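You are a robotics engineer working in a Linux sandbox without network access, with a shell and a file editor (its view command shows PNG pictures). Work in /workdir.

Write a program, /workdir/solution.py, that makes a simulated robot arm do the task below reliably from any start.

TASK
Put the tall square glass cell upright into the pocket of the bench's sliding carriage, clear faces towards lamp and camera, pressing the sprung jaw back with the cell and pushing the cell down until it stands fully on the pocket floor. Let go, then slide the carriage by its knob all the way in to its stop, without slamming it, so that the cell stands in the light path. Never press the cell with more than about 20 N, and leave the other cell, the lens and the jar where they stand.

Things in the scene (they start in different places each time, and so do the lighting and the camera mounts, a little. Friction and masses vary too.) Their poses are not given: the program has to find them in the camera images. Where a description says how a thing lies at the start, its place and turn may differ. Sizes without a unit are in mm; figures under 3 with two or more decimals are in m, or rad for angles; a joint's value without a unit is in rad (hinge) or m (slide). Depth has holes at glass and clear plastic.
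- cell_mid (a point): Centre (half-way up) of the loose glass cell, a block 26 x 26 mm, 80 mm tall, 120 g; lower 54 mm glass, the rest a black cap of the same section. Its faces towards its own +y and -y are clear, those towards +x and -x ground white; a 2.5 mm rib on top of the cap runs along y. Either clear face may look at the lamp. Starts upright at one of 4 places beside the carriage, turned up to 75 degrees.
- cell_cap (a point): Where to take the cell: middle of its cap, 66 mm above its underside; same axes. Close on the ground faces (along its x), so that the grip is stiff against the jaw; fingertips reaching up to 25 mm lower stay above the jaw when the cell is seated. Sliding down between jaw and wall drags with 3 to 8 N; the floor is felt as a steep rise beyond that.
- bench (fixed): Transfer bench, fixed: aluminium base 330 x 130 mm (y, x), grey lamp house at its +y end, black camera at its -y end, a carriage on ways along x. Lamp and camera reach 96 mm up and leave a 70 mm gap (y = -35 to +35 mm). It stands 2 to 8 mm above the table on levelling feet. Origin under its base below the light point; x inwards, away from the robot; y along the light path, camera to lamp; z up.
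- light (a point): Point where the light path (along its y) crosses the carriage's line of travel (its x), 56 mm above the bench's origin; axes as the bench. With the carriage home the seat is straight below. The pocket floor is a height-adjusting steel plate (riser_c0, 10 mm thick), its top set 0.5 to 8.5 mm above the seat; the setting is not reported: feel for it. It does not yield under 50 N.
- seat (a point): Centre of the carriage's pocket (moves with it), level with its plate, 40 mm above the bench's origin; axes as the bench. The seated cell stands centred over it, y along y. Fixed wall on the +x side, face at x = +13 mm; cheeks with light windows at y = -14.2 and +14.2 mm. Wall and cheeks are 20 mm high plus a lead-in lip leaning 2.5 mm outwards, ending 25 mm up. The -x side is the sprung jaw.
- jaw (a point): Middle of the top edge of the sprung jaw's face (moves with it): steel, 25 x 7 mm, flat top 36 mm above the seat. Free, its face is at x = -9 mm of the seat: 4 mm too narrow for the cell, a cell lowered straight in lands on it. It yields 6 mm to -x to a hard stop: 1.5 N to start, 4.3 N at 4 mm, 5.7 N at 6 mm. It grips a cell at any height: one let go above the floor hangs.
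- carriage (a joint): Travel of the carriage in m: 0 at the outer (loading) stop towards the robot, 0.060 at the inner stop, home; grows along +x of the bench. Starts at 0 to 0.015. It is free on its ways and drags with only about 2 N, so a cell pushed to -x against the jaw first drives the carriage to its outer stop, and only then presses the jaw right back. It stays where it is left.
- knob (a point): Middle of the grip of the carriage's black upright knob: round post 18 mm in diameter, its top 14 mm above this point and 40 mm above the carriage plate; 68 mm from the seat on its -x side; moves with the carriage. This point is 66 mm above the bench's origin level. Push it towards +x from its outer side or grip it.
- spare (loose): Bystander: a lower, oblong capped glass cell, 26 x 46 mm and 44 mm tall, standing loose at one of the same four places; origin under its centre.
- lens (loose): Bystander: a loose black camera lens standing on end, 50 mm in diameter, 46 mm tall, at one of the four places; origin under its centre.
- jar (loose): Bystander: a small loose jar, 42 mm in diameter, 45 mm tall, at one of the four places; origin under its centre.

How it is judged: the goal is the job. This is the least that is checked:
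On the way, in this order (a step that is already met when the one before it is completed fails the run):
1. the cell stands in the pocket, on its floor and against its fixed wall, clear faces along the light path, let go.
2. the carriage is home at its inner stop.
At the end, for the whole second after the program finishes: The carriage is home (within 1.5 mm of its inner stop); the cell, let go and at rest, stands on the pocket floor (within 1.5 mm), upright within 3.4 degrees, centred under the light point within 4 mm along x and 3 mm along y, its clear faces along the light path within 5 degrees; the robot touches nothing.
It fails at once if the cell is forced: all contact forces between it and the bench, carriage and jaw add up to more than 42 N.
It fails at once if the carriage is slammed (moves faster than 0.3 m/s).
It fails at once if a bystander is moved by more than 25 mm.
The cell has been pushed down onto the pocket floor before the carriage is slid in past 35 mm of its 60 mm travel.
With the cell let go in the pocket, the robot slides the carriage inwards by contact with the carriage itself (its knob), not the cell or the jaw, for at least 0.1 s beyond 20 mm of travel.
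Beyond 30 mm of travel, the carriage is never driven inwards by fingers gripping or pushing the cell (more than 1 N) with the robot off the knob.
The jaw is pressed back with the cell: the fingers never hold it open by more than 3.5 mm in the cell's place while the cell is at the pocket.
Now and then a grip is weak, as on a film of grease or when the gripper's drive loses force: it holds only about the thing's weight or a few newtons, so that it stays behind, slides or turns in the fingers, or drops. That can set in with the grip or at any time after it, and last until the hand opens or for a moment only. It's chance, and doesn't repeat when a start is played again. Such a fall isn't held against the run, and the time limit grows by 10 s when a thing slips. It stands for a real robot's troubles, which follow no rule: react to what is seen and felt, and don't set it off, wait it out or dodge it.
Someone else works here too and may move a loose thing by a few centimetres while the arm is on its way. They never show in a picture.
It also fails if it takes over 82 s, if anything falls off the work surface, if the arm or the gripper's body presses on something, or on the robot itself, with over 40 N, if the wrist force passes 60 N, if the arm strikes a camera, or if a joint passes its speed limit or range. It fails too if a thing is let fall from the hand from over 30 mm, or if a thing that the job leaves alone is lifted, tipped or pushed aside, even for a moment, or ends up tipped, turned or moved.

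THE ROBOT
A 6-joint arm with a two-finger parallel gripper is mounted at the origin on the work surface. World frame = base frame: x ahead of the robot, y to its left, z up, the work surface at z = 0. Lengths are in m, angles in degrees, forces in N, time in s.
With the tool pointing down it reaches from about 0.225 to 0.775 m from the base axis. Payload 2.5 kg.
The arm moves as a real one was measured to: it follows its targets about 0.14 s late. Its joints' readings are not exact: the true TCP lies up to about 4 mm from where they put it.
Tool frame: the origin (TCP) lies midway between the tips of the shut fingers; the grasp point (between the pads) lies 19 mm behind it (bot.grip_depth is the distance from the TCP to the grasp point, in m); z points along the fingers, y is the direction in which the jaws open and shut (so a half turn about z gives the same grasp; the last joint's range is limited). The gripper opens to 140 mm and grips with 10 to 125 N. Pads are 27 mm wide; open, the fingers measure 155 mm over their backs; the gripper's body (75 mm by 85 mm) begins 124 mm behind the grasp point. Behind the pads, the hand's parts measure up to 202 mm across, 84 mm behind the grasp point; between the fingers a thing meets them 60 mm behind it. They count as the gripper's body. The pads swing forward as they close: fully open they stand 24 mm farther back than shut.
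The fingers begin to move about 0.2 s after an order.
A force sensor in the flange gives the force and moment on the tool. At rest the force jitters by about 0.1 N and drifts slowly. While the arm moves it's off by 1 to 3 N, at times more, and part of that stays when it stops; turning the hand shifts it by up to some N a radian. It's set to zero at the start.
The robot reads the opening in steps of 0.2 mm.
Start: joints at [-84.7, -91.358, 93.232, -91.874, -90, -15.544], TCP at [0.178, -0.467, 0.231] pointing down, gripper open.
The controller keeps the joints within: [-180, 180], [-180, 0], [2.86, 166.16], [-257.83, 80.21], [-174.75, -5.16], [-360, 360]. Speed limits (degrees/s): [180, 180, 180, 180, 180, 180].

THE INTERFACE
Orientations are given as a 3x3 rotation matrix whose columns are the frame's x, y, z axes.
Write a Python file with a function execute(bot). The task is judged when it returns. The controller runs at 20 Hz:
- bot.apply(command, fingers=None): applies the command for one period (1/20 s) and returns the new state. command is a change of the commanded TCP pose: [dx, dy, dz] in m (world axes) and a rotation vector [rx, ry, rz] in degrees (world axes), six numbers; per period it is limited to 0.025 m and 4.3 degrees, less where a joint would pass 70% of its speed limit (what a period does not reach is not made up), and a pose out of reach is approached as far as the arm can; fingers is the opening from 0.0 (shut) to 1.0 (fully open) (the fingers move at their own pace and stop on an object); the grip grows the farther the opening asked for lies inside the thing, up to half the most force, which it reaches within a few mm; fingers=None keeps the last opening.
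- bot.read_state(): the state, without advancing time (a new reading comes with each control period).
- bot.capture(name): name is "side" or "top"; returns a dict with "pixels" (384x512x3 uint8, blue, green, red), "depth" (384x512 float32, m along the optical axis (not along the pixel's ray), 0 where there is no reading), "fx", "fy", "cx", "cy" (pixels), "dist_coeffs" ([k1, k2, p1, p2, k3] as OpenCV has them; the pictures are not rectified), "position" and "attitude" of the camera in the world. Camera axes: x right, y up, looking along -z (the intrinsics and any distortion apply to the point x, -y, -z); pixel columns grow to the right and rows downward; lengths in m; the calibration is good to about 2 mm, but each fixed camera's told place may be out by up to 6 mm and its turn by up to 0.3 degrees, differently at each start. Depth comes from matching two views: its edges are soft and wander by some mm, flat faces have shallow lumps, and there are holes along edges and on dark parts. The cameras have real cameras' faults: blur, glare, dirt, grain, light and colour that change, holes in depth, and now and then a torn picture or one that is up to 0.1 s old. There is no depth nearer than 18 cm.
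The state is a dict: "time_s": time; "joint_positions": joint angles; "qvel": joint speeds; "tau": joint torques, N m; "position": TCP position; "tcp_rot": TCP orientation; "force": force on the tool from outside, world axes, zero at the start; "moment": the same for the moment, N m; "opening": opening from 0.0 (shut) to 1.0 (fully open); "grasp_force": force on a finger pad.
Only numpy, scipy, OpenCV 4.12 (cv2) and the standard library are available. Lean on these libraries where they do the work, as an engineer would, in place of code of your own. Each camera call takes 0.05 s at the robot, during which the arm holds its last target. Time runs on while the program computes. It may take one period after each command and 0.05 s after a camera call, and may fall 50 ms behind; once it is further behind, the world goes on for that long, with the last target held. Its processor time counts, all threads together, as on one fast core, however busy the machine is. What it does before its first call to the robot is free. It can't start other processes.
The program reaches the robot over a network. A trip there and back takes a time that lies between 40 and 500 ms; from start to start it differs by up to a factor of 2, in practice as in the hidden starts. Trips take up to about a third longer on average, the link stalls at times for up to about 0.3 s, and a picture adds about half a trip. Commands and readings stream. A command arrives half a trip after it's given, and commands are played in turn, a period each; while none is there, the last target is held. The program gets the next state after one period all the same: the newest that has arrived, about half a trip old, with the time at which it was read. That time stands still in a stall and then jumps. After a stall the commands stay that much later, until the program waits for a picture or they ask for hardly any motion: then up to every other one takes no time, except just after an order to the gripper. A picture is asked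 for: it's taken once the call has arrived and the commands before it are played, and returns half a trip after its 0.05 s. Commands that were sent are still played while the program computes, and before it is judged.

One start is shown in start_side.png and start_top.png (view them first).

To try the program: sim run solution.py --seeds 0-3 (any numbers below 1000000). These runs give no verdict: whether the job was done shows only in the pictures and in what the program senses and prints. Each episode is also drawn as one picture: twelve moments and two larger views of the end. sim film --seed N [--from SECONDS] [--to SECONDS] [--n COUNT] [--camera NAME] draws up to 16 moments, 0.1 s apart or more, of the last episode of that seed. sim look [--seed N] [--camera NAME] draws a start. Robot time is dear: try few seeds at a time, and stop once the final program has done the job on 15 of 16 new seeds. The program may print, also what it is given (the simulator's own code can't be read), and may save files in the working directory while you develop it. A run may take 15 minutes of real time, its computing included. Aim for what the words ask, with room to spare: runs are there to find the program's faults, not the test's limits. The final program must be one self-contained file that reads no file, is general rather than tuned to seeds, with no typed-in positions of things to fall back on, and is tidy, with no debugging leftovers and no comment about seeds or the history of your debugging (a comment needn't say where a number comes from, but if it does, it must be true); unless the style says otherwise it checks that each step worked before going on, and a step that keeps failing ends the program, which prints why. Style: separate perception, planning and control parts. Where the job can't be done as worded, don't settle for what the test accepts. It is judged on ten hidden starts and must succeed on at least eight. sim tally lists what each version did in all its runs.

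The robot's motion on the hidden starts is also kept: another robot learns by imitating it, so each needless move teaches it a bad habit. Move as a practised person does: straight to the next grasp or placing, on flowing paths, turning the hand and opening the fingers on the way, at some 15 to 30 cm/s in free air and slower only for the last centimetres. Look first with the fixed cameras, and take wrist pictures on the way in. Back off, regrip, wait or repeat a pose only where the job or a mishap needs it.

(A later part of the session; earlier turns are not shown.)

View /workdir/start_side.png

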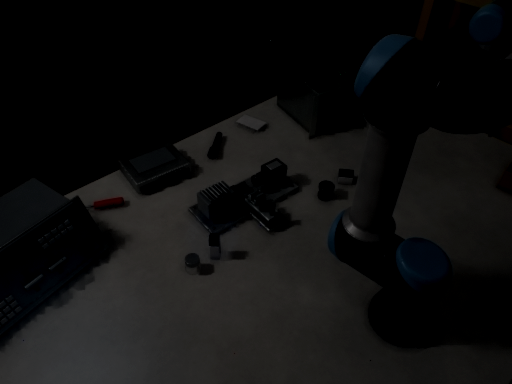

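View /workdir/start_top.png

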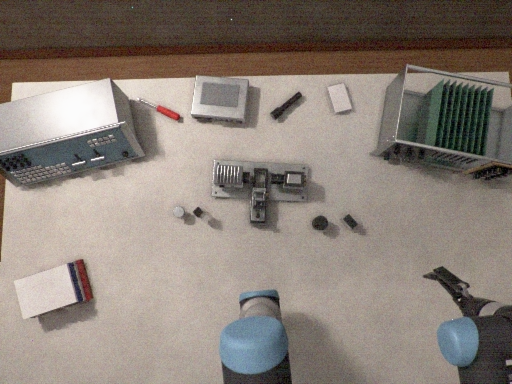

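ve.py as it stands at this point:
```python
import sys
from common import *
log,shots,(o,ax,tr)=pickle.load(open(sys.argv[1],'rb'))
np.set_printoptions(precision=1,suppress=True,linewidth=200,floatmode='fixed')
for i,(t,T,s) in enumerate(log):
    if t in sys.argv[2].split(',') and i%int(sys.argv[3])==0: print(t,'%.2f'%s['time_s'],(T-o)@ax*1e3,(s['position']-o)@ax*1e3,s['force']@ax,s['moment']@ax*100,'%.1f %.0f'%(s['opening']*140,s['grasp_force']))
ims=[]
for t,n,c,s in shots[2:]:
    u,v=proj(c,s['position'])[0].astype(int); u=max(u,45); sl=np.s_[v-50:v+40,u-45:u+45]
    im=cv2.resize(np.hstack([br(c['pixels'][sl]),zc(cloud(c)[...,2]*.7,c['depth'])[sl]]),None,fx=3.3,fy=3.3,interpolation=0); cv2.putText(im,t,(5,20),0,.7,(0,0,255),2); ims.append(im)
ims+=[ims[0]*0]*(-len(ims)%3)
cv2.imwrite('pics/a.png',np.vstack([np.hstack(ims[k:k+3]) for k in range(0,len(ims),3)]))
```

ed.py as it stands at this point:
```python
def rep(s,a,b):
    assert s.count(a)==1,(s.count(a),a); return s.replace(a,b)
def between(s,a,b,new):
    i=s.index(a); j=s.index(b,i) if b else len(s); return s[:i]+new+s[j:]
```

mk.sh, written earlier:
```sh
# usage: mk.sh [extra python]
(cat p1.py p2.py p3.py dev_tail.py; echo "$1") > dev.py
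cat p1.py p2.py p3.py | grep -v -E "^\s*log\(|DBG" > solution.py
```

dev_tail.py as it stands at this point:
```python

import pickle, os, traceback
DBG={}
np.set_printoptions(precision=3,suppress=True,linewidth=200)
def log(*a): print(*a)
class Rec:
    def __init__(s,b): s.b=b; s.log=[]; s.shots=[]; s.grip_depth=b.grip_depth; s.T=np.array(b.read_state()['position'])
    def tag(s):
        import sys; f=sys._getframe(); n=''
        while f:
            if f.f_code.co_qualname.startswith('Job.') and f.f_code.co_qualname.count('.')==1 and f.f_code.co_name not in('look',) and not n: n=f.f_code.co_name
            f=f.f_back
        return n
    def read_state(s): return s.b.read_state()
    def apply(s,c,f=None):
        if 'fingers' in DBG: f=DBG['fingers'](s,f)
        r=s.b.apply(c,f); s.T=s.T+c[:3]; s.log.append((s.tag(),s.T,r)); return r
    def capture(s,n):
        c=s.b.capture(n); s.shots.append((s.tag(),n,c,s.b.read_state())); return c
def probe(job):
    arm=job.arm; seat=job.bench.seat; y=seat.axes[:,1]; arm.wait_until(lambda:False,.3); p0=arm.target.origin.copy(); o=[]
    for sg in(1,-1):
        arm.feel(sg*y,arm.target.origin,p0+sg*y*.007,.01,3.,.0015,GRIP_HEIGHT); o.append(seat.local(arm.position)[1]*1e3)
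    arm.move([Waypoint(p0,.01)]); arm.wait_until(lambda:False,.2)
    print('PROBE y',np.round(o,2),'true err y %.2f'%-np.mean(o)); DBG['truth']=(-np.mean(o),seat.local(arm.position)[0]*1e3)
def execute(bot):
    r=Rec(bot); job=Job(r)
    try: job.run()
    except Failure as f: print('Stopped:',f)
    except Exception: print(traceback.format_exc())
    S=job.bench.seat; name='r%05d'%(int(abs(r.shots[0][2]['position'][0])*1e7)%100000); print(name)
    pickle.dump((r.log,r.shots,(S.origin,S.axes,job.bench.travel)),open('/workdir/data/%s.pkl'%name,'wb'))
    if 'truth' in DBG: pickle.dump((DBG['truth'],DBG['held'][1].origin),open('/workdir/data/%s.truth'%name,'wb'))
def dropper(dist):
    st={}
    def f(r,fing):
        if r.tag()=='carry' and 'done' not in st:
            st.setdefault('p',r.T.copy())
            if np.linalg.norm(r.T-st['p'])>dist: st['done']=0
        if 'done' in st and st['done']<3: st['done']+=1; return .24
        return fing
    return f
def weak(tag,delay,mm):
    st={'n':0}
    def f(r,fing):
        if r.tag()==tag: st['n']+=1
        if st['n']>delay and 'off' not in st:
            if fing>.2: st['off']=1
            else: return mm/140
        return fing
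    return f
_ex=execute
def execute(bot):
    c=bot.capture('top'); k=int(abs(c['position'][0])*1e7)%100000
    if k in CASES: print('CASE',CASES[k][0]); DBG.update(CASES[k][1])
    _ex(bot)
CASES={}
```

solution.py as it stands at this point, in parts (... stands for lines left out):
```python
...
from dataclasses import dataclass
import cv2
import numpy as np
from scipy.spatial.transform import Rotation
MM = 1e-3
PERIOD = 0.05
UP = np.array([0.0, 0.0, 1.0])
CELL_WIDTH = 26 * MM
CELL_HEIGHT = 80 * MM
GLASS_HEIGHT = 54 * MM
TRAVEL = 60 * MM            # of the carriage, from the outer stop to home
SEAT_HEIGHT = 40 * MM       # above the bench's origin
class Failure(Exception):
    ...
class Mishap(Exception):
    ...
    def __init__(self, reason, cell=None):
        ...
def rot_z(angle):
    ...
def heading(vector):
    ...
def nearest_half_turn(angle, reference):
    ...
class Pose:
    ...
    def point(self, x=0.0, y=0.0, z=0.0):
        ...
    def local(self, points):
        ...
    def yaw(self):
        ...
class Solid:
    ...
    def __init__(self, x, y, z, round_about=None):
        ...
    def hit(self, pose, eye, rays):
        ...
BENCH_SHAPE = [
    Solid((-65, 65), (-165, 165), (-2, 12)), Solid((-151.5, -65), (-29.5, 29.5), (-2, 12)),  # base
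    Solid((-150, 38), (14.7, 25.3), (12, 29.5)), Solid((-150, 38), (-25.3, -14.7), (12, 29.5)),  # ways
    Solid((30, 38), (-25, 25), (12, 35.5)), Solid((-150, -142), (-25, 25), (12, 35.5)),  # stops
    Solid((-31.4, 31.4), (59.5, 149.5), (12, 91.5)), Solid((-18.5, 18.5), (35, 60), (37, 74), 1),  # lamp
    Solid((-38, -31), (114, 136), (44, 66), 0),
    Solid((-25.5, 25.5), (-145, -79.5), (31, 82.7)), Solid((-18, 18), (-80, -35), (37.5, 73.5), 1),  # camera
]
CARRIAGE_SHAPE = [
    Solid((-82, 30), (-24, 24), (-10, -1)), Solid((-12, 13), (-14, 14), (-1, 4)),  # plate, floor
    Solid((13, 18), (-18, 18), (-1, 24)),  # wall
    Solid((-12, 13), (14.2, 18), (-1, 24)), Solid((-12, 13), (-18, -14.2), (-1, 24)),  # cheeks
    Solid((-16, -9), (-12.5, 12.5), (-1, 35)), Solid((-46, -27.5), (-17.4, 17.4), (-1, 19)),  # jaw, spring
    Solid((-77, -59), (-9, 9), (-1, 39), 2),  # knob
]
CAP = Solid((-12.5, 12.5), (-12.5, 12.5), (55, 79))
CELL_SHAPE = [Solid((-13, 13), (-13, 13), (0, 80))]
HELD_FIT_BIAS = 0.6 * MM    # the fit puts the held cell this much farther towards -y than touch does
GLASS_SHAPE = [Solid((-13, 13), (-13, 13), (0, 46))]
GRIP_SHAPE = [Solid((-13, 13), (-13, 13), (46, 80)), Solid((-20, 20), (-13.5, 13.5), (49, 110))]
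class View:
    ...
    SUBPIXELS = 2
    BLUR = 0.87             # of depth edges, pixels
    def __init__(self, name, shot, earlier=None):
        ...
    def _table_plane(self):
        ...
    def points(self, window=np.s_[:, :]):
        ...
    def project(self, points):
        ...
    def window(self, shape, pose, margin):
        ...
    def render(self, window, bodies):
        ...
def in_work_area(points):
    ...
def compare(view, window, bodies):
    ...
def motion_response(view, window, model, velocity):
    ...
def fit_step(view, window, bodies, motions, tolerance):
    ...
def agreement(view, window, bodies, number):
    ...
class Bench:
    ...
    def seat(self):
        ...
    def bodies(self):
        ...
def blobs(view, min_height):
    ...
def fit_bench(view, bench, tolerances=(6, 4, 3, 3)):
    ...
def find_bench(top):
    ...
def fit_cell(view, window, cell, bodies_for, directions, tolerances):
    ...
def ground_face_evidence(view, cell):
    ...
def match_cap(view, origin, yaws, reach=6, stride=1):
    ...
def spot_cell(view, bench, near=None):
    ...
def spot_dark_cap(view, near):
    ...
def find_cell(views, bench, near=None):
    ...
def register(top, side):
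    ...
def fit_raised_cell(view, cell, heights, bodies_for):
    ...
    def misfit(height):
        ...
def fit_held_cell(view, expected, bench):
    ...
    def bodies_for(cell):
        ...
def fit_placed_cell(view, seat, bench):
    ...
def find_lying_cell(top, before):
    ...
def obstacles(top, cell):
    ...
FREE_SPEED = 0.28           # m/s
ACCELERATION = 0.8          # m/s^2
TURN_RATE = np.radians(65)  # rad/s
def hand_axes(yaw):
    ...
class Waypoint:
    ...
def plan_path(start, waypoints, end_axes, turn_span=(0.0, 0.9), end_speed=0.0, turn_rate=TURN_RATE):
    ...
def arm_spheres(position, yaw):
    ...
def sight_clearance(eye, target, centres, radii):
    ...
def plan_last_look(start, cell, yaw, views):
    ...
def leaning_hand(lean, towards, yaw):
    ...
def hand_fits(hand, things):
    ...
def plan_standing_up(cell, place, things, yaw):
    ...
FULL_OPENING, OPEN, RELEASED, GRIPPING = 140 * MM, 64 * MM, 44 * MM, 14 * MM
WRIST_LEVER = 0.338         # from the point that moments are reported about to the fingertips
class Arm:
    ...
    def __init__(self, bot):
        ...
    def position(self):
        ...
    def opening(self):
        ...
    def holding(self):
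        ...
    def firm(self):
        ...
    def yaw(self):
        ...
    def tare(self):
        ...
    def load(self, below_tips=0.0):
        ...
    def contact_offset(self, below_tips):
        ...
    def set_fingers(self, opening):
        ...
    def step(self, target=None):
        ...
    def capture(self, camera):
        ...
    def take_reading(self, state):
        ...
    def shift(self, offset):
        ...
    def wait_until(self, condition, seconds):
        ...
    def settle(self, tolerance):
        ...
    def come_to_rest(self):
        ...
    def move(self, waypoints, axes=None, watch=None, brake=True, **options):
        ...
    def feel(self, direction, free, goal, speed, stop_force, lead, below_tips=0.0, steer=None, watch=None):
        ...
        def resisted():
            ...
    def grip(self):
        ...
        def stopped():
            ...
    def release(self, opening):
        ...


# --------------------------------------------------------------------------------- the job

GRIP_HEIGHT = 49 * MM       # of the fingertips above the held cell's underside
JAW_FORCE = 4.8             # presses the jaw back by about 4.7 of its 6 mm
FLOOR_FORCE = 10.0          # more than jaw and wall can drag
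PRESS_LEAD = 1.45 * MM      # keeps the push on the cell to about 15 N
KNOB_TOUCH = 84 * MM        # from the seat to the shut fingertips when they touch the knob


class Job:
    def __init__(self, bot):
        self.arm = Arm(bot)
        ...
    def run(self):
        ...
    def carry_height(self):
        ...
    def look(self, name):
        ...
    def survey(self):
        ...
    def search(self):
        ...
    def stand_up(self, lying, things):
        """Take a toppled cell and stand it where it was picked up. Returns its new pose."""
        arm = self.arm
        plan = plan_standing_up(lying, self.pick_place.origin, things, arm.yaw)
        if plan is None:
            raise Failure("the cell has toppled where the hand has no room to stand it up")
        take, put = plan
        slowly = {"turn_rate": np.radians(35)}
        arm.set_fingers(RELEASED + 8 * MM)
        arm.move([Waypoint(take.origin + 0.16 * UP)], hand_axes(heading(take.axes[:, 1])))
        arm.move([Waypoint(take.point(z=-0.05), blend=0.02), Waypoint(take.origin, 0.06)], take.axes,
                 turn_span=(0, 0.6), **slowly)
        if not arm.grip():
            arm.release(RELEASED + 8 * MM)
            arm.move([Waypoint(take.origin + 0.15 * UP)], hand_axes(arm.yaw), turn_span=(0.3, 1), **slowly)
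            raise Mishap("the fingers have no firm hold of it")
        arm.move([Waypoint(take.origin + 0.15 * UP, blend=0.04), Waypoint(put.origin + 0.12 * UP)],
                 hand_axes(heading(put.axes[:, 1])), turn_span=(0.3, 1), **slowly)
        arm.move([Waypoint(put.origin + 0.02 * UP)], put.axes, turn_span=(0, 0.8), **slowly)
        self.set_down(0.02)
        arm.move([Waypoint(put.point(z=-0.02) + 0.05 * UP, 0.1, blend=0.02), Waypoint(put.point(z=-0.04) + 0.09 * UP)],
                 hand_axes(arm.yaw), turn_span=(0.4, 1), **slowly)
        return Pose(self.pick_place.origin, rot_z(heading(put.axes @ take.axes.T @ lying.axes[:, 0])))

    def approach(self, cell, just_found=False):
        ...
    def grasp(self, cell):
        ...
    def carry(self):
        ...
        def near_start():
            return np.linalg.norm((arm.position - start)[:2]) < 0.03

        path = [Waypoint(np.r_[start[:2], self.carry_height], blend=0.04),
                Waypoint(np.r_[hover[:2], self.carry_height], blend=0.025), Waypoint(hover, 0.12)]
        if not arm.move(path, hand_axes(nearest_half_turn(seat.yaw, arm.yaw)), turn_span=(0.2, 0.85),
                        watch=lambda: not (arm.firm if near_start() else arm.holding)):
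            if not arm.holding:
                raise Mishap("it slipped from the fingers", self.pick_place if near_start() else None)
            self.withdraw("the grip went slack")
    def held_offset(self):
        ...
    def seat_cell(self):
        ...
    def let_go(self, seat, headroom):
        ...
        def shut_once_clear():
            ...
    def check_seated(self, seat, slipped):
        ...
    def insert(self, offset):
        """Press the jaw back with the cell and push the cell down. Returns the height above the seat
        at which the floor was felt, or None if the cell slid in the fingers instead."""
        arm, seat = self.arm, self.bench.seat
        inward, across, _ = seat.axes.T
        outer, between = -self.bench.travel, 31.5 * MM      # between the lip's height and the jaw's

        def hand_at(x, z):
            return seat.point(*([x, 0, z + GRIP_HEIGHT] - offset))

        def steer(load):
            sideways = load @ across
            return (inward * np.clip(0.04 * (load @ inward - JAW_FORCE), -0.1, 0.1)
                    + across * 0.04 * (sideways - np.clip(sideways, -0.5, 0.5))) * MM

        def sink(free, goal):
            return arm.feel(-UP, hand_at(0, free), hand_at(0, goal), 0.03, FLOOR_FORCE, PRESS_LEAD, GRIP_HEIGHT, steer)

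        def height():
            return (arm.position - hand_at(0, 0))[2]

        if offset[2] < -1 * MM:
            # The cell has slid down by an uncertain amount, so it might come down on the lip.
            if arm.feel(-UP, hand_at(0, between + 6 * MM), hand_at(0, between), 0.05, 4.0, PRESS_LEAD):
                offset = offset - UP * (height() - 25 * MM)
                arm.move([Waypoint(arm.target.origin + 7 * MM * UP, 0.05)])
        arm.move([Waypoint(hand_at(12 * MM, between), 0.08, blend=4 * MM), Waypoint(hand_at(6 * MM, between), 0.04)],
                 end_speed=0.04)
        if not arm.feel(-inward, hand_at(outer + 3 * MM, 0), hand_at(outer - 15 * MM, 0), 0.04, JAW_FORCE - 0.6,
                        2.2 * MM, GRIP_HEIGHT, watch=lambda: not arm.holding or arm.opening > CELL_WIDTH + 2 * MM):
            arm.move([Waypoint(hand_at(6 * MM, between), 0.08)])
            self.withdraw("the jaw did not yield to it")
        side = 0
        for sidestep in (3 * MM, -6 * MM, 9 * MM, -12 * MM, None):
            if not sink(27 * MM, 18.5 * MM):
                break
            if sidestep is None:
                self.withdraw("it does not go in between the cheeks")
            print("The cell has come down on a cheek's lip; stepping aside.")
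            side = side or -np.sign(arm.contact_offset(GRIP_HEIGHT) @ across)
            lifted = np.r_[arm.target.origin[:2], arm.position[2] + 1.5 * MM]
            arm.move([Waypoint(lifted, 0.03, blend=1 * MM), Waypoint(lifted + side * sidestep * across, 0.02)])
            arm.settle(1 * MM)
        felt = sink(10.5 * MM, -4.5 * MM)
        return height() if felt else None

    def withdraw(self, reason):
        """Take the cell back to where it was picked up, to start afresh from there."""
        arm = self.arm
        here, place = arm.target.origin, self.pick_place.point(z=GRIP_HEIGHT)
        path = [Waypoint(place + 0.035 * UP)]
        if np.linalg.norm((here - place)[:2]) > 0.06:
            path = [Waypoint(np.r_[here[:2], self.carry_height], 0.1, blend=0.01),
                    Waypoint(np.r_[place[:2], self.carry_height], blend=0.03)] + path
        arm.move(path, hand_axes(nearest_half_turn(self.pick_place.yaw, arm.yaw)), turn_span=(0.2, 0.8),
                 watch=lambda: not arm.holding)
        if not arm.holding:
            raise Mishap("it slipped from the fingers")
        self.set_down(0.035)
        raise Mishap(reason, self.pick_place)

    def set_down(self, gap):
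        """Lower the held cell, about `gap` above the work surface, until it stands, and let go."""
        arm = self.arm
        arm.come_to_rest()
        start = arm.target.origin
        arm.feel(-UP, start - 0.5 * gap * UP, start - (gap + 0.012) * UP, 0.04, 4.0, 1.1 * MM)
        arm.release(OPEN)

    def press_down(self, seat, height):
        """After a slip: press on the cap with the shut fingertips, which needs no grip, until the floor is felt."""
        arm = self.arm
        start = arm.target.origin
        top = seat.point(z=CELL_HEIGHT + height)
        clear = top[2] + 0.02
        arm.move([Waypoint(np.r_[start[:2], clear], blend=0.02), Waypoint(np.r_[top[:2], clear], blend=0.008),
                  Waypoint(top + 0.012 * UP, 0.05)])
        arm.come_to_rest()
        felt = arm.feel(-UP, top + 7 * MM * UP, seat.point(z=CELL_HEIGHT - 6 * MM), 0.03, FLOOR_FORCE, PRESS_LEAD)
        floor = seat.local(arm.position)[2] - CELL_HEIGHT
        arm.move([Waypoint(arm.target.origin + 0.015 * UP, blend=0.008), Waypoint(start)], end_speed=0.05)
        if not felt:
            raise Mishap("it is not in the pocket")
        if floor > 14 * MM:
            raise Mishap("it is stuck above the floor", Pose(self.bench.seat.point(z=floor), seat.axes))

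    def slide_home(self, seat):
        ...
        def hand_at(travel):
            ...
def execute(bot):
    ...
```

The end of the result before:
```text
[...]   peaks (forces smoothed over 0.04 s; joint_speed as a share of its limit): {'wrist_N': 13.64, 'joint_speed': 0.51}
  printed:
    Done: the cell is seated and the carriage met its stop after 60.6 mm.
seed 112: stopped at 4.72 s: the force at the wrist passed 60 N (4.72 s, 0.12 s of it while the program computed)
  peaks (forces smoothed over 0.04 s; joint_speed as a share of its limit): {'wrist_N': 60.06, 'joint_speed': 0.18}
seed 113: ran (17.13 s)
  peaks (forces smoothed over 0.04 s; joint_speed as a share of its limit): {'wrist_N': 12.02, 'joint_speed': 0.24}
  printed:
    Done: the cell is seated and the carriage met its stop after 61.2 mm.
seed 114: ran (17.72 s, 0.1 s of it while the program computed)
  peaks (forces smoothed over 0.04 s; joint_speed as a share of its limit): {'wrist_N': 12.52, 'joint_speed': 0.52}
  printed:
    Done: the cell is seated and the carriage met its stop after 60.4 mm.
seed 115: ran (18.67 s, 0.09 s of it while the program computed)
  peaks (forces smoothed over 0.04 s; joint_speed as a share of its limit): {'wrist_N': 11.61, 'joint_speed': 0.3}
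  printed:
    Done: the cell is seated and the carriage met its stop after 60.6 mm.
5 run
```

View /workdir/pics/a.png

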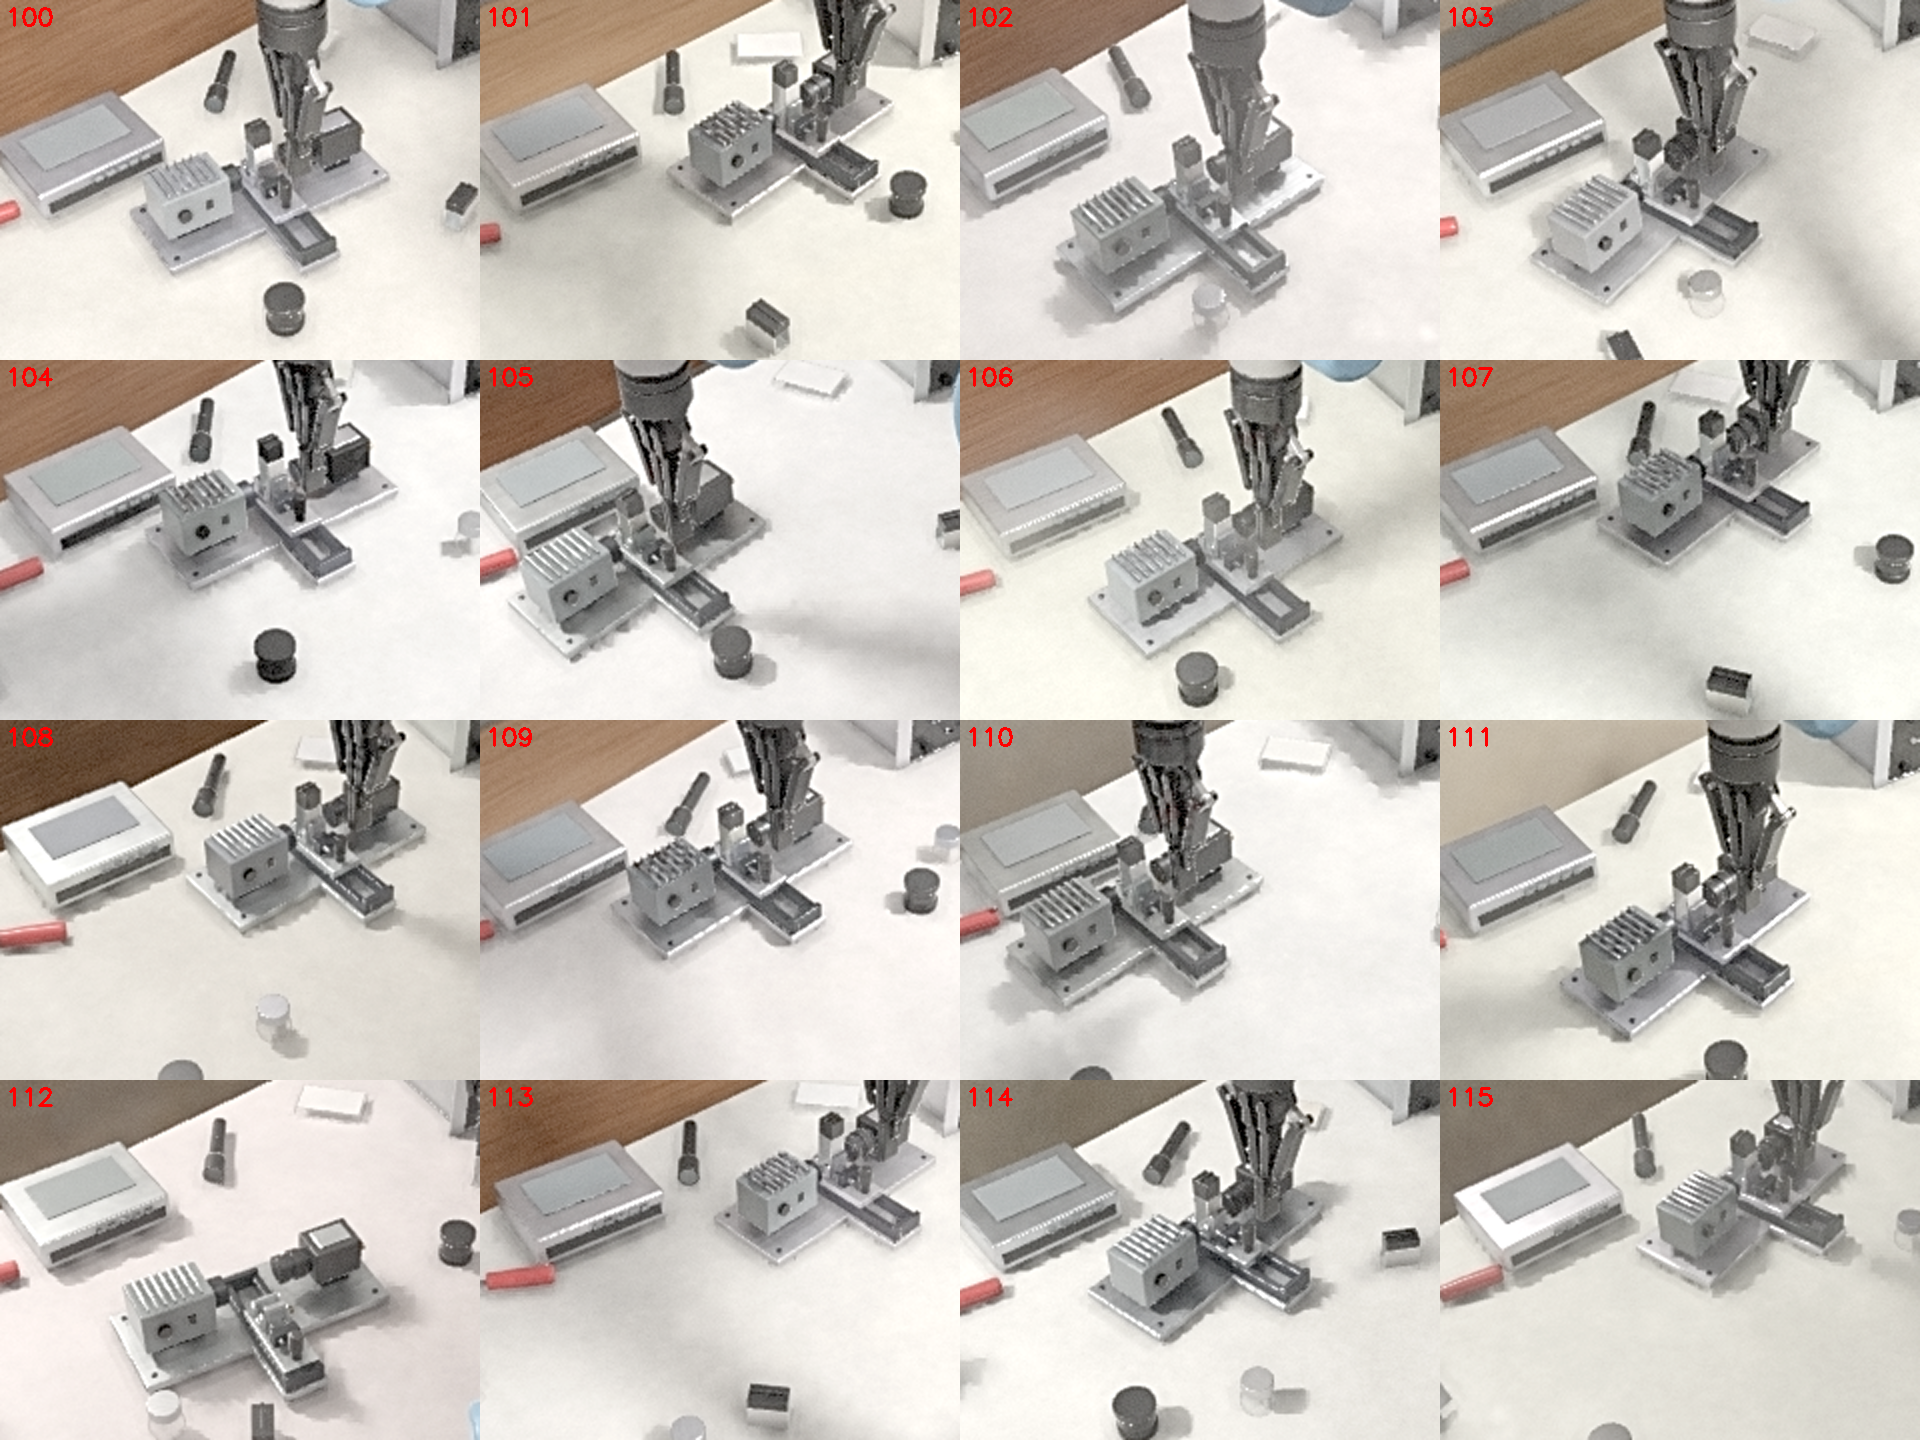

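```bash
cd /workdir; sim film --seed 112 --from 1.5 --to 4.7 --n 12; python3 - <<'E'
s=open('dev_tail.py').read()
s=s.replace("c=s.b.capture(n); s.shots.append((s.tag(),n,c,s.b.read_state())); return c","c=s.b.capture(n); s.shots.append((s.tag(),n,c,s.b.read_state()))\n        if DBG.get('dump') and len(s.shots)>2: pickle.dump((s.log,s.shots,(np.zeros(3),np.eye(3),0)),open('/workdir/data/d%05d.pkl'%(int(abs(s.shots[0][2]['position'][0])*1e7)%100000),'wb'))\n        return c")
s=s[:s.index("_ex=execute")]
open('dev_tail.py','w').write(s)
E
sh mk.sh "DBG['dump']=1"; sim run dev.py --seeds 109,112; ls -t data | head -3
```

```text
picture: /workdir/pics/part_0_112.png
seed 109: ran (19.19 s, 0.15 s of it while the program computed)
  peaks (forces smoothed over 0.04 s; joint_speed as a share of its limit): {'wrist_N': 12.23, 'joint_speed': 0.28}
  printed:
    lookout side [-0.007 -0.019  0.123] (array([-0.   , -0.001,  0.   ]), np.float64(0.0)) 58.5 3.15
    held [-0.428 -1.814 -1.557] True 83.5 6.825
    jaw [-7.083  1.481 80.798] -9.526724268248435 7.975
    floor True [-7.137  1.427 51.7  ] 13.225
    seated 0.0027000352099533914
    placed [0.534 1.27  3.909] True
    Done: the cell is seated and the carriage met its stop after 60.7 mm.
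    r16035
seed 112: ran (17.8 s, 0.11 s of it while the program computed)
  peaks (forces smoothed over 0.04 s; joint_speed as a share of its limit): {'wrist_N': 13.04, 'joint_speed': 0.31}
  printed:
    lookout top [-0.045 -0.047  0.13 ] (array([0.001, 0.   , 0.   ]), np.float64(-6.000000000000001)) 16.0 1.925
    held [-6.821 -3.61   4.361] True 105.0 6.3917
    jaw [ 4.166  3.059 80.733] -0.7419331046950797 7.8417
    floor True [ 3.64   4.893 53.383] 11.8917
    seated 0.004383454800310105
    placed [-0.405 -1.697  4.811] True
    Done: the cell is seated and the carriage met its stop after 60.9 mm.
    r95597
seed 109 drawn, picture: /workdir/pics/film_51_109.png
seed 112 drawn, picture: /workdir/pics/film_51_112.png
2 run
r16035.pkl
r95597.pkl
d16035.pkl
```

View /workdir/pics/part_0_112.png

View /workdir/pics/film_39_105.png

```bash
cd /workdir; ls pics | grep -E "112|109"; python3 ve.py data/r95597.pkl approach,grasp,carry 1 | sed -n '22,75p'; sim tally
```

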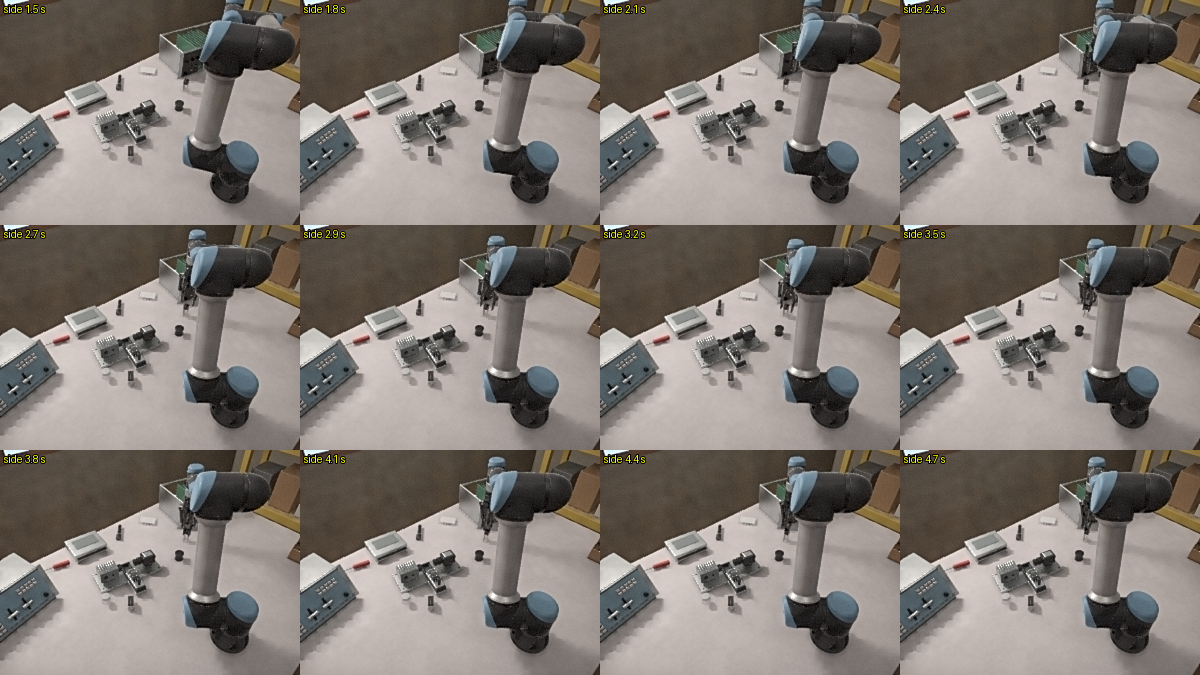

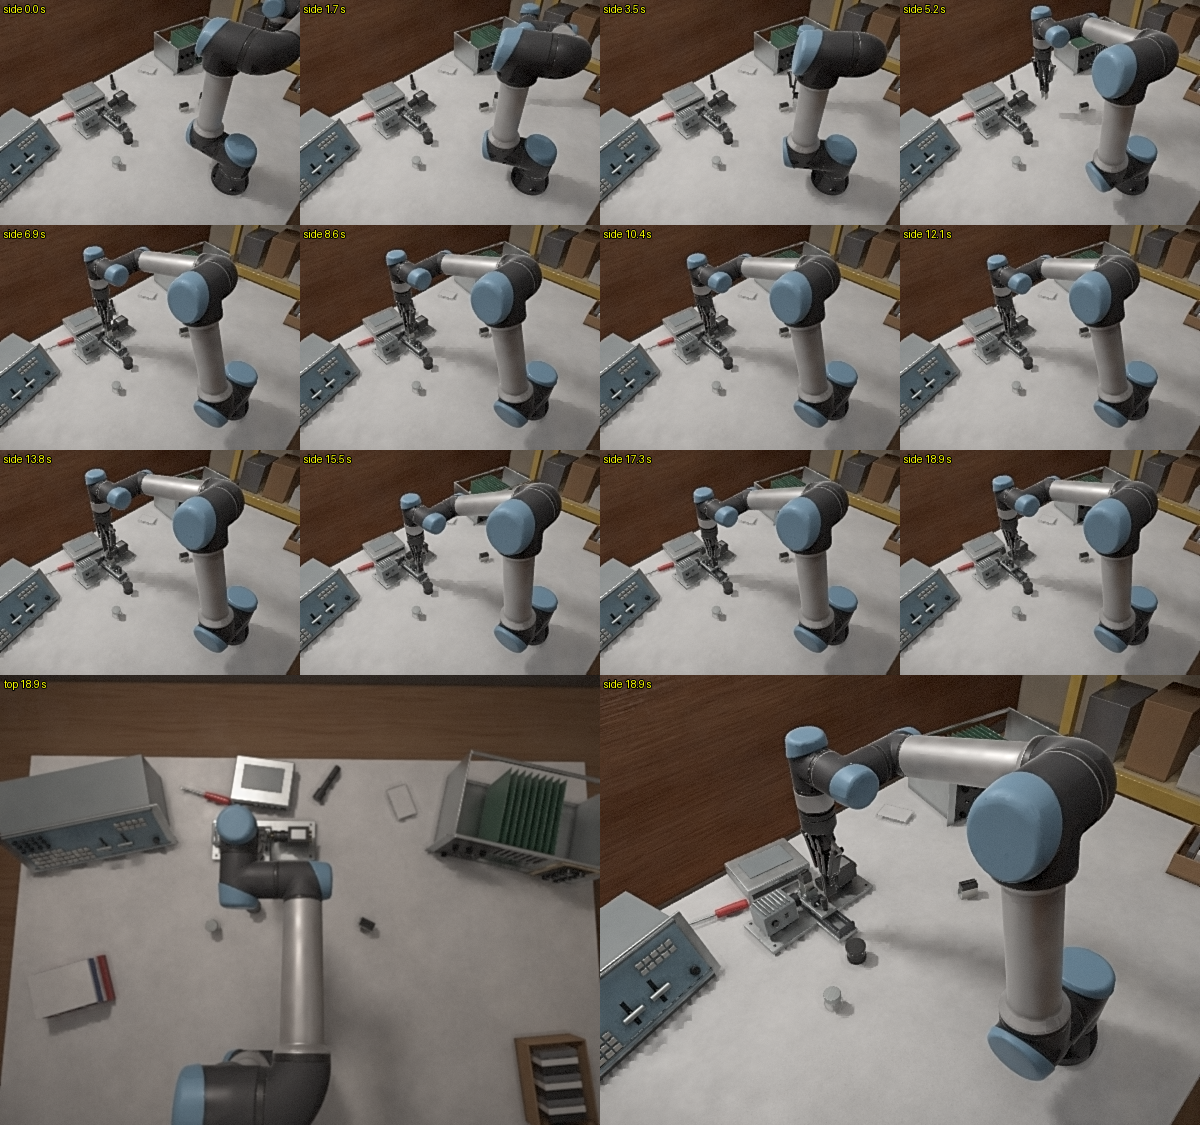

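```text
film_44_109.png
film_49_112.png
film_51_109.png
film_51_112.png
part_0_112.png
approach 1.41 [  44.5 -502.9  106.7] [   4.8 -525.8  121.3] [0.1 0.1 0.8] [-0.2  0.3  1.3] 64.0 0
approach 1.46 [  56.1 -496.4  102.5] [  16.4 -519.2  117.1] [-0.1  0.4  1.0] [0.5 1.0 0.5] 64.0 0
approach 1.51 [  67.7 -489.8   98.3] [  28.0 -512.7  112.9] [-1.0 -0.1  0.7] [0.6 1.0 0.3] 64.0 0
approach 1.56 [  78.8 -483.6   94.3] [  39.6 -506.2  108.7] [ 0.3 -0.3 -0.3] [ 1.0 -0.4  0.2] 64.0 0
approach 1.61 [  88.3 -478.3   90.8] [  51.2 -499.7  104.5] [ 0.1 -0.9 -1.6] [-0.1 -1.9  1.6] 64.0 0
approach 1.66 [  96.1 -473.9   88.0] [  62.5 -493.3  100.4] [ 0.6 -0.0 -1.5] [ 2.6 -5.5  1.0] 64.0 0
approach 1.71 [ 102.3 -470.4   85.8] [  73.3 -487.2   96.4] [ 1.1 -0.7 -1.9] [ 4.5 -9.1  1.5] 64.0 0
approach 1.76 [ 106.8 -467.9   84.1] [  82.9 -481.6   92.9] [ 0.9 -0.6 -0.6] [  5.8 -11.6   1.7] 64.0 0
approach 1.81 [ 109.7 -466.2   83.0] [  91.2 -476.8   89.8] [ 1.0 -0.1 -0.6] [  6.9 -12.2   0.9] 64.0 0
grasp 1.98 [ 110.2 -465.4   82.8] [ 107.0 -467.6   83.9] [ 0.6 -0.2 -0.1] [  6.4 -10.5  -0.3] 64.0 0
grasp 2.02 [ 111.6 -463.1   82.2] [ 108.4 -466.8   83.4] [ 1.0 -0.5 -0.3] [ 1.4 -5.3  1.0] 64.0 0
grasp 2.08 [ 113.9 -459.1   81.2] [ 109.3 -466.2   83.1] [-0.1 -0.9  0.6] [-3.9  0.0  1.6] 64.0 0
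grasp 2.12 [ 117.2 -453.6   79.7] [ 110.2 -465.1   82.7] [-0.1 -1.5  0.6] [-8.0  3.4  1.3] 64.0 0
grasp 2.17 [ 121.4 -446.6   77.9] [ 111.6 -462.9   82.2] [-0.5 -1.1  0.3] [-10.9   4.2   0.9] 64.0 0
grasp 2.23 [ 126.5 -437.9   75.6] [ 113.8 -459.5   81.3] [-0.9 -1.4  1.1] [-12.6   8.1   1.6] 64.0 0
grasp 2.27 [ 131.6 -429.4   73.3] [ 116.8 -454.6   80.0] [ 0.0 -1.1  0.7] [-12.0   7.1   1.8] 64.0 0
grasp 2.33 [ 135.6 -422.7   70.2] [ 120.6 -448.2   78.3] [ 0.0 -1.3  0.9] [-8.1  3.9  0.8] 64.0 0
grasp 2.38 [ 138.6 -417.6   66.0] [ 125.1 -440.9   76.3] [-0.1 -0.8  0.9] [ 0.4 -0.2  1.9] 64.0 0
grasp 2.42 [ 140.8 -414.0   60.8] [ 129.5 -433.4   73.9] [ 0.8 -1.1  0.7] [ 7.0 -4.7  1.0] 64.0 0
grasp 2.48 [ 142.2 -411.5   54.2] [ 133.5 -426.8   70.9] [ 0.6 -0.3  1.1] [10.2 -6.4  1.6] 64.0 0
grasp 2.52 [ 142.9 -410.4   46.4] [ 136.7 -421.2   66.9] [-0.1  0.8  0.7] [11.4 -5.6  1.5] 64.0 0
grasp 2.58 [ 143.0 -410.3   39.0] [ 139.3 -417.0   62.0] [0.8 0.6 1.2] [11.6 -5.3  1.9] 64.0 0
grasp 2.62 [ 143.0 -410.3   31.8] [ 141.1 -414.0   55.9] [ 1.7 -0.3  0.6] [10.0 -7.0  2.4] 64.0 0
grasp 2.67 [ 143.0 -410.3   24.5] [ 142.1 -412.2   49.1] [0.7 1.2 1.0] [ 7.7 -3.2 -1.5] 64.0 0
grasp 2.73 [ 143.0 -410.3   17.3] [ 142.6 -411.2   42.0] [ 0.1 -0.7  1.2] [ 4.9 -1.0  2.3] 64.0 0
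grasp 2.77 [ 143.0 -410.3   10.7] [ 142.9 -410.8   34.8] [-0.0 -0.2  1.0] [ 2.0  0.2 -0.5] 64.0 0
grasp 2.83 [ 143.0 -410.3    6.0] [ 143.0 -410.6   27.6] [0.4 0.5 0.0] [ 1.1 -0.1  0.3] 64.0 0
grasp 2.88 [ 143.0 -410.3    3.2] [ 143.0 -410.4   20.6] [ 0.9  0.2 -0.2] [ 0.9 -0.8  1.4] 64.0 0
grasp 2.92 [ 143.0 -410.3    2.3] [ 142.9 -410.4   14.4] [-0.4  0.1  0.6] [1.3 1.4 1.7] 64.0 0
grasp 2.98 [ 143.0 -410.3    2.3] [ 142.8 -410.3    9.4] [ 0.2 -0.5  0.8] [1.6 2.3 0.2] 64.0 0
grasp 3.02 [ 143.0 -410.3    2.3] [ 142.8 -410.2    6.0] [ 0.1 -0.2 -0.7] [ 1.5 -0.2  0.2] 64.0 0
grasp 3.08 [ 143.0 -410.3    2.3] [ 142.8 -410.3    4.1] [ 0.0 -0.5  0.1] [1.3 1.0 0.3] 64.0 0
grasp 3.12 [ 143.0 -410.3    2.3] [ 142.8 -410.3    3.1] [ 0.7 -0.0  0.2] [ 1.5 -0.5 -0.6] 64.0 0
grasp 3.17 [ 143.0 -410.3    2.3] [ 142.9 -410.3    2.7] [0.4 0.2 0.1] [ 0.7  0.4 -1.5] 63.0 0
grasp 3.23 [ 143.0 -410.3    2.3] [ 142.9 -410.3    2.5] [0.0 0.3 0.6] [ 0.9 -0.1 -0.1] 55.4 0
grasp 3.27 [ 143.0 -410.3    2.3] [ 142.9 -410.3    2.4] [0.3 0.4 0.6] [ 1.7 -0.1 -1.0] 50.1 0
grasp 3.33 [ 143.0 -410.3    2.3] [ 143.0 -410.3    2.3] [0.4 0.3 0.5] [ 1.3 -0.5 -0.9] 45.3 0
grasp 3.38 [ 143.0 -410.3    2.3] [ 143.0 -410.3    2.3] [0.1 0.1 0.3] [ 0.5 -0.2 -0.7] 40.2 0
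grasp 3.42 [ 143.0 -410.3    2.3] [ 143.0 -410.3    2.3] [1.1 1.2 1.0] [ 37.9 -27.2   0.0] 35.2 0
grasp 3.48 [ 143.0 -410.3    2.3] [ 143.0 -410.3    2.3] [0.2 0.3 0.2] [ 0.6 -0.1  0.2] 30.1 0
grasp 3.52 [ 143.0 -410.3    2.3] [ 143.0 -410.3    2.3] [-2.1  1.6 13.2] [29.8 69.3 -2.6] 25.4 16
grasp 3.58 [ 143.0 -410.3    2.3] [ 143.2 -410.4    2.6] [ 0.3 -0.1  2.2] [-0.9 -2.4 -0.6] 23.9 62
carry 3.62 [ 143.0 -410.3    3.3] [ 143.2 -410.5    2.6] [0.2 0.1 2.6] [-3.0 -3.1 -0.6] 23.9 62
carry 3.67 [ 143.0 -410.3    6.3] [ 143.2 -410.4    2.6] [ 0.8 -0.1  1.8] [ -3.1 -12.8  -1.0] 23.9 62
carry 3.73 [ 143.0 -410.3   11.2] [ 142.9 -410.3    2.7] [-0.1  0.2 -1.8] [ 1.3 -0.9 -1.0] 23.9 62
carry 3.77 [ 143.0 -410.3   18.2] [ 142.8 -410.2    3.8] [ 0.2 -0.2 -2.0] [ 0.4  0.4 -0.3] 23.9 62
carry 3.83 [ 143.0 -410.3   27.1] [ 142.7 -410.2    6.3] [ 0.8 -0.6 -2.6] [-1.6 -2.7  1.5] 23.9 62
carry 3.88 [ 143.0 -410.3   38.0] [ 142.7 -410.2   10.6] [-0.2 -0.2 -3.2] [-0.3 -2.7  0.1] 23.9 62
carry 3.92 [ 143.0 -410.3   50.9] [ 142.7 -410.2   16.7] [ 0.2  0.0 -2.4] [ 0.0 -2.9  0.9] 23.9 62
carry 3.98 [ 143.0 -410.3   64.8] [ 142.7 -410.2   24.8] [ 0.7  0.6 -3.0] [ 0.4 -1.9 -0.3] 23.9 62
carry 4.03 [ 143.0 -410.3   77.9] [ 142.8 -410.2   34.9] [ 1.0  0.4 -2.7] [ 0.3 -1.4 -0.7] 23.9 62
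carry 4.08 [ 142.7 -409.5   88.9] [ 142.9 -410.3   46.6] [ 1.1  0.0 -2.1] [ 1.2 -1.4 -0.3] 23.9 62
carry 4.12 [ 141.9 -407.1   97.8] [ 143.1 -410.4   59.2] [ 1.1 -0.2 -1.3] [-3.0 -3.2 -0.6] 23.9 62
carry 4.17 [ 140.8 -403.4  104.8] [ 143.2 -410.2   71.5] [-0.0 -0.7  0.3] [-8.1 -4.4 -0.2] 23.9 62
version 1, grab.py: 1 runs, on seeds 0; peak wrist force 0 N, highest fall 0 mm, largest shift of a thing to be left alone 0 mm
version 2, grab.py: 13 runs, on seeds 1-13; peak wrist force 0 N, highest fall 0 mm, largest shift of a thing to be left alone 0 mm
version 3, exp1.py: 1 runs, on seeds 2; peak wrist force 27 N, highest fall 0 mm, largest shift of a thing to be left alone 0 mm
version 4, dev.py: 4 runs, on seeds 3-6; peak wrist force 14 N, highest fall 0 mm, largest shift of a thing to be left alone 0 mm
version 5, dev.py: 8 runs, on seeds 7-14; peak wrist force 18 N, highest fall 0 mm, largest shift of a thing to be left alone 0 mm
version 6, dev.py: 2 runs, on seeds 2,7; peak wrist force 27 N, highest fall 62 mm, largest shift of a thing to be left alone 0 mm
version 7, dev.py: 4 runs, on seeds 5,8,10-11; peak wrist force 14 N, highest fall 0 mm, largest shift of a thing to be left alone 0 mm
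version 8, solution.py as it stands: 16 runs, on seeds 100-115; peak wrist force 60 N, highest fall 0 mm, largest shift of a thing to be left alone 0 mm
version 9, dev.py: 2 runs, on seeds 109,112; peak wrist force 13 N, highest fall 0 mm, largest shift of a thing to be left alone 0 mm
```

```bash
cd /workdir; cat >> dev_tail.py <<'E'
def blip(tag,start,n,mm):
    st={'n':0}
    def f(r,fing):
        if r.tag()==tag or st['n']: st['n']+=1
        return mm/140 if start<st['n']<=start+n else fing
    return f
_ex=execute
def execute(bot):
    c=bot.capture('top'); k=int(abs(c['position'][0])*1e7)%100000
    if k in CASES: print('CASE',CASES[k][0]); DBG.update(CASES[k][1])
    _ex(bot)
CASES={}
E
sh mk.sh "DBG['fingers']=blip('carry',0,6,26.4)"; sim run dev.py --seeds 112
```

```text
seed 112: ran (24.37 s, 0.07 s of it while the program computed)
  peaks (forces smoothed over 0.04 s; joint_speed as a share of its limit): {'wrist_N': 13.14, 'joint_speed': 0.32}
  printed:
    lookout top [-0.045 -0.047  0.13 ] (array([0.001, 0.   , 0.   ]), np.float64(-6.000000000000001)) 16.5 2.0
    Fetching the cell again: it slipped from the fingers
    lookout top [-0.045 -0.046  0.13 ] (array([0.   , 0.001, 0.   ]), np.float64(-2.999999999999998)) 16.0 8.9417
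    held [-3.863 -3.37  -0.271] True 61.0 13.4083
    jaw [ 3.376  2.862 80.754] -1.0145494340933991 14.5583
    floor True [ 3.133  3.392 53.705] 18.4583
    seated 0.004705115799092996
    placed [-1.428 -2.96   5.664] True
    Done: the cell is seated and the carriage met its stop after 60.8 mm.
    r95597
seed 112 drawn, picture: /workdir/pics/film_52_112.png
1 run
```

```bash
cd /workdir; sh mk.sh "DBG['fingers']=blip('carry',0,15,26.4)"; sim run dev.py --seeds 112 | grep -v drawn
python3 - <<'E'
from ed import *
s=open('p3.py').read()
s=between(s,"    def set_down(","    def press_down",'''    def set_down(self, height):
        """Lower the held cell until it stands, at most to the given height of the fingertips, and let go.

        It may have slid in the fingers, so it is felt down all the way."""
        arm = self.arm
        arm.come_to_rest()
        arm.feel(-UP, arm.target.origin, height * UP, 0.03, 4.0, 1.3 * MM, watch=lambda: not arm.holding)
        arm.release(OPEN)

''')
s=rep(s,"put.origin + 0.02 * UP)], put.axes","put.origin + 0.015 * UP)], put.axes")
s=rep(s,"self.set_down(0.02)","self.set_down(put.origin[2] - 0.012)")
s=rep(s,"self.set_down(0.035)","self.set_down(GRIP_HEIGHT - 2 * MM)")
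s=rep(s,"        path = [Waypoint(place + 0.035 * UP)]\n","        path = [Waypoint(np.r_[place[:2], min(here[2], place[2] + 0.033)])]\n")
s=rep(s,"""        if not arm.holding:
            raise Mishap("it slipped from the fingers")
        self.set_down""","""        if not arm.holding:
            raise Mishap("it slipped from the fingers", self.pick_place if len(path) == 1 else None)
        self.set_down""")
s=between(s,"        def sink(free, goal):","        def height","")
s=between(s,"        side = 0\n","    def withdraw",'''        side = 0
        for sidestep in (3 * MM, -6 * MM, 9 * MM, -12 * MM, None):
            if not arm.feel(-UP, arm.position, hand_at(0, -4.5 * MM), 0.02, FLOOR_FORCE, PRESS_LEAD, GRIP_HEIGHT, steer):
                return None
            if height() < 19 * MM:
                return height()
            if sidestep is None:
                self.withdraw("it does not go in between the cheeks")
            print("The cell has come down on a cheek's lip; stepping aside.")
            side = side or -np.sign(arm.contact_offset(GRIP_HEIGHT) @ across)
            log('lip',height(),side)
            arm.move([Waypoint(np.r_[arm.target.origin[:2], arm.position[2] + 1.5 * MM], 0.03)])
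            arm.settle(1.2 * MM)
            aside = side * sidestep * across
            arm.feel(aside / abs(sidestep), arm.position, arm.target.origin + aside, 0.02, 6.0, PRESS_LEAD, GRIP_HEIGHT)

''')
s=rep(s,"PRESS_LEAD = 1.45 * MM ","PRESS_LEAD = 1.65 * MM ")
s=rep(s,"if arm.feel(-UP, hand_at(0, between + 6 * MM), hand_at(0, between), 0.05, 4.0, PRESS_LEAD):","if arm.feel(-UP, hand_at(0, between + 6 * MM), hand_at(0, between), 0.05, 4.0, PRESS_LEAD):")
open('p3.py','w').write(s)
E
sh mk.sh "CASES={95597:('long blip',{'fingers':blip('carry',0,15,26.4)}),61368:('bias+6',{'bias':np.array([0,.006,0])}),56834:('short blip',{'fingers':blip('carry',0,4,26.4)}),37355:('mid-carry slide',{'fingers':blip('carry',25,1,26.1)})}"; awk 'length>120' solution.py; sim run dev.py --seeds 112,5,8,12 | grep -v drawn
```

```text
seed 112: stopped at 5.18 s: the force at the wrist passed 60 N (5.18 s, 0.11 s of it while the program computed)
  peaks (forces smoothed over 0.04 s; joint_speed as a share of its limit): {'wrist_N': 60.63, 'joint_speed': 0.18}
  printed:
    lookout top [-0.045 -0.047  0.13 ] (array([0.   , 0.001, 0.   ]), np.float64(-2.999999999999998)) 14.5 2.0417
1 run
            if not arm.feel(-UP, arm.position, hand_at(0, -4.5 * MM), 0.02, FLOOR_FORCE, PRESS_LEAD, GRIP_HEIGHT, steer):
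seed 112: ran (29.18 s, 0.07 s of it while the program computed)
  peaks (forces smoothed over 0.04 s; joint_speed as a share of its limit): {'wrist_N': 15.64, 'joint_speed': 0.31}
  printed:
    CASE long blip
    lookout top [-0.045 -0.047  0.13 ] (array([0.001, 0.   , 0.   ]), np.float64(-6.000000000000001)) 16.5 2.0
    Fetching the cell again: the grip went slack
    lookout top [ 0.047 -0.045  0.13 ] (array([-0.011, -0.005,  0.   ]), np.float64(0.0)) 13.0 6.1167
    held [-7.451 -3.097  3.48 ] True 95.0 10.5833
    jaw [ 3.014  2.663 80.672] -1.4042157684906291 12.1833
    seated None
    placed [-4.25  -2.873  9.708] True
    The cell has slipped; pressing it down with the fingertips.
    pressed True 0.00674417873270626
    Done: the cell is seated and the carriage met its stop after 61.3 mm.
    r95597
seed 5: ran (21.13 s, 0.05 s of it while the program computed)
  peaks (forces smoothed over 0.04 s; joint_speed as a share of its limit): {'wrist_N': 12.56, 'joint_speed': 0.3}
  printed:
    CASE bias+6
    lookout top [-0.035 -0.036  0.128] (array([-0.   ,  0.002,  0.   ]), np.float64(0.0)) 23.0 2.5333
    held [0.506 0.901 0.902] True 97.5 7.025
    jaw [ 0.614 -6.702 80.848] -1.1764889409532362 7.925
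    The cell has come down on a cheek's lip; stepping aside.
    lip 0.024673697528919028 1.0
    seated 0.003859237206186597
    placed [ 0.824 -0.706  5.2  ] True
    Done: the cell is seated and the carriage met its stop after 60.7 mm.
    r61368
seed 8: ran (22.6 s, 0.07 s of it while the program computed)
  peaks (forces smoothed over 0.04 s; joint_speed as a share of its limit): {'wrist_N': 15.63, 'joint_speed': 0.43}; upsets: ['cell was moved 16 mm at 2.1 s']
  printed:
    CASE short blip
    lookout side [-0.012 -0.016  0.123] (array([0.01 , 0.014, 0.   ]), np.float64(9.000000000000004)) 47.0 2.5083
    Fetching the cell again: the grip went slack
    lookout side [-0.018 -0.008  0.123] (array([-0.004, -0.003,  0.   ]), np.float64(2.999999999999998)) 39.0 6.525
    held [-5.601 -5.338  4.95 ] True 82.5 9.5917
    jaw [-7.642  4.52  80.729] -11.539402857021809 11.2917
    seated 0.003414828612823939
    placed [-1.606  1.12   3.19 ] True
    Done: the cell is seated and the carriage met its stop after 60.8 mm.
    r56834
seed 12: ran (20.35 s, 0.1 s of it while the program computed)
  peaks (forces smoothed over 0.04 s; joint_speed as a share of its limit): {'wrist_N': 19.67, 'joint_speed': 0.3}
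  printed:
    CASE mid-carry slide
    lookout top [-0.035 -0.036  0.128] (array([-0.   , -0.002,  0.   ]), np.float64(6.000000000000009)) 14.5 2.75
    held [-4.545  5.017 -0.147] True 104.0 7.1
    jaw [ 0.866 -4.264 80.742] -4.242247193292118 8.35
    seated 0.002791281739342219
    placed [-0.935  2.252  4.929] True
    Done: the cell is seated and the carriage met its stop after 60.4 mm.
    r37355
4 run
```

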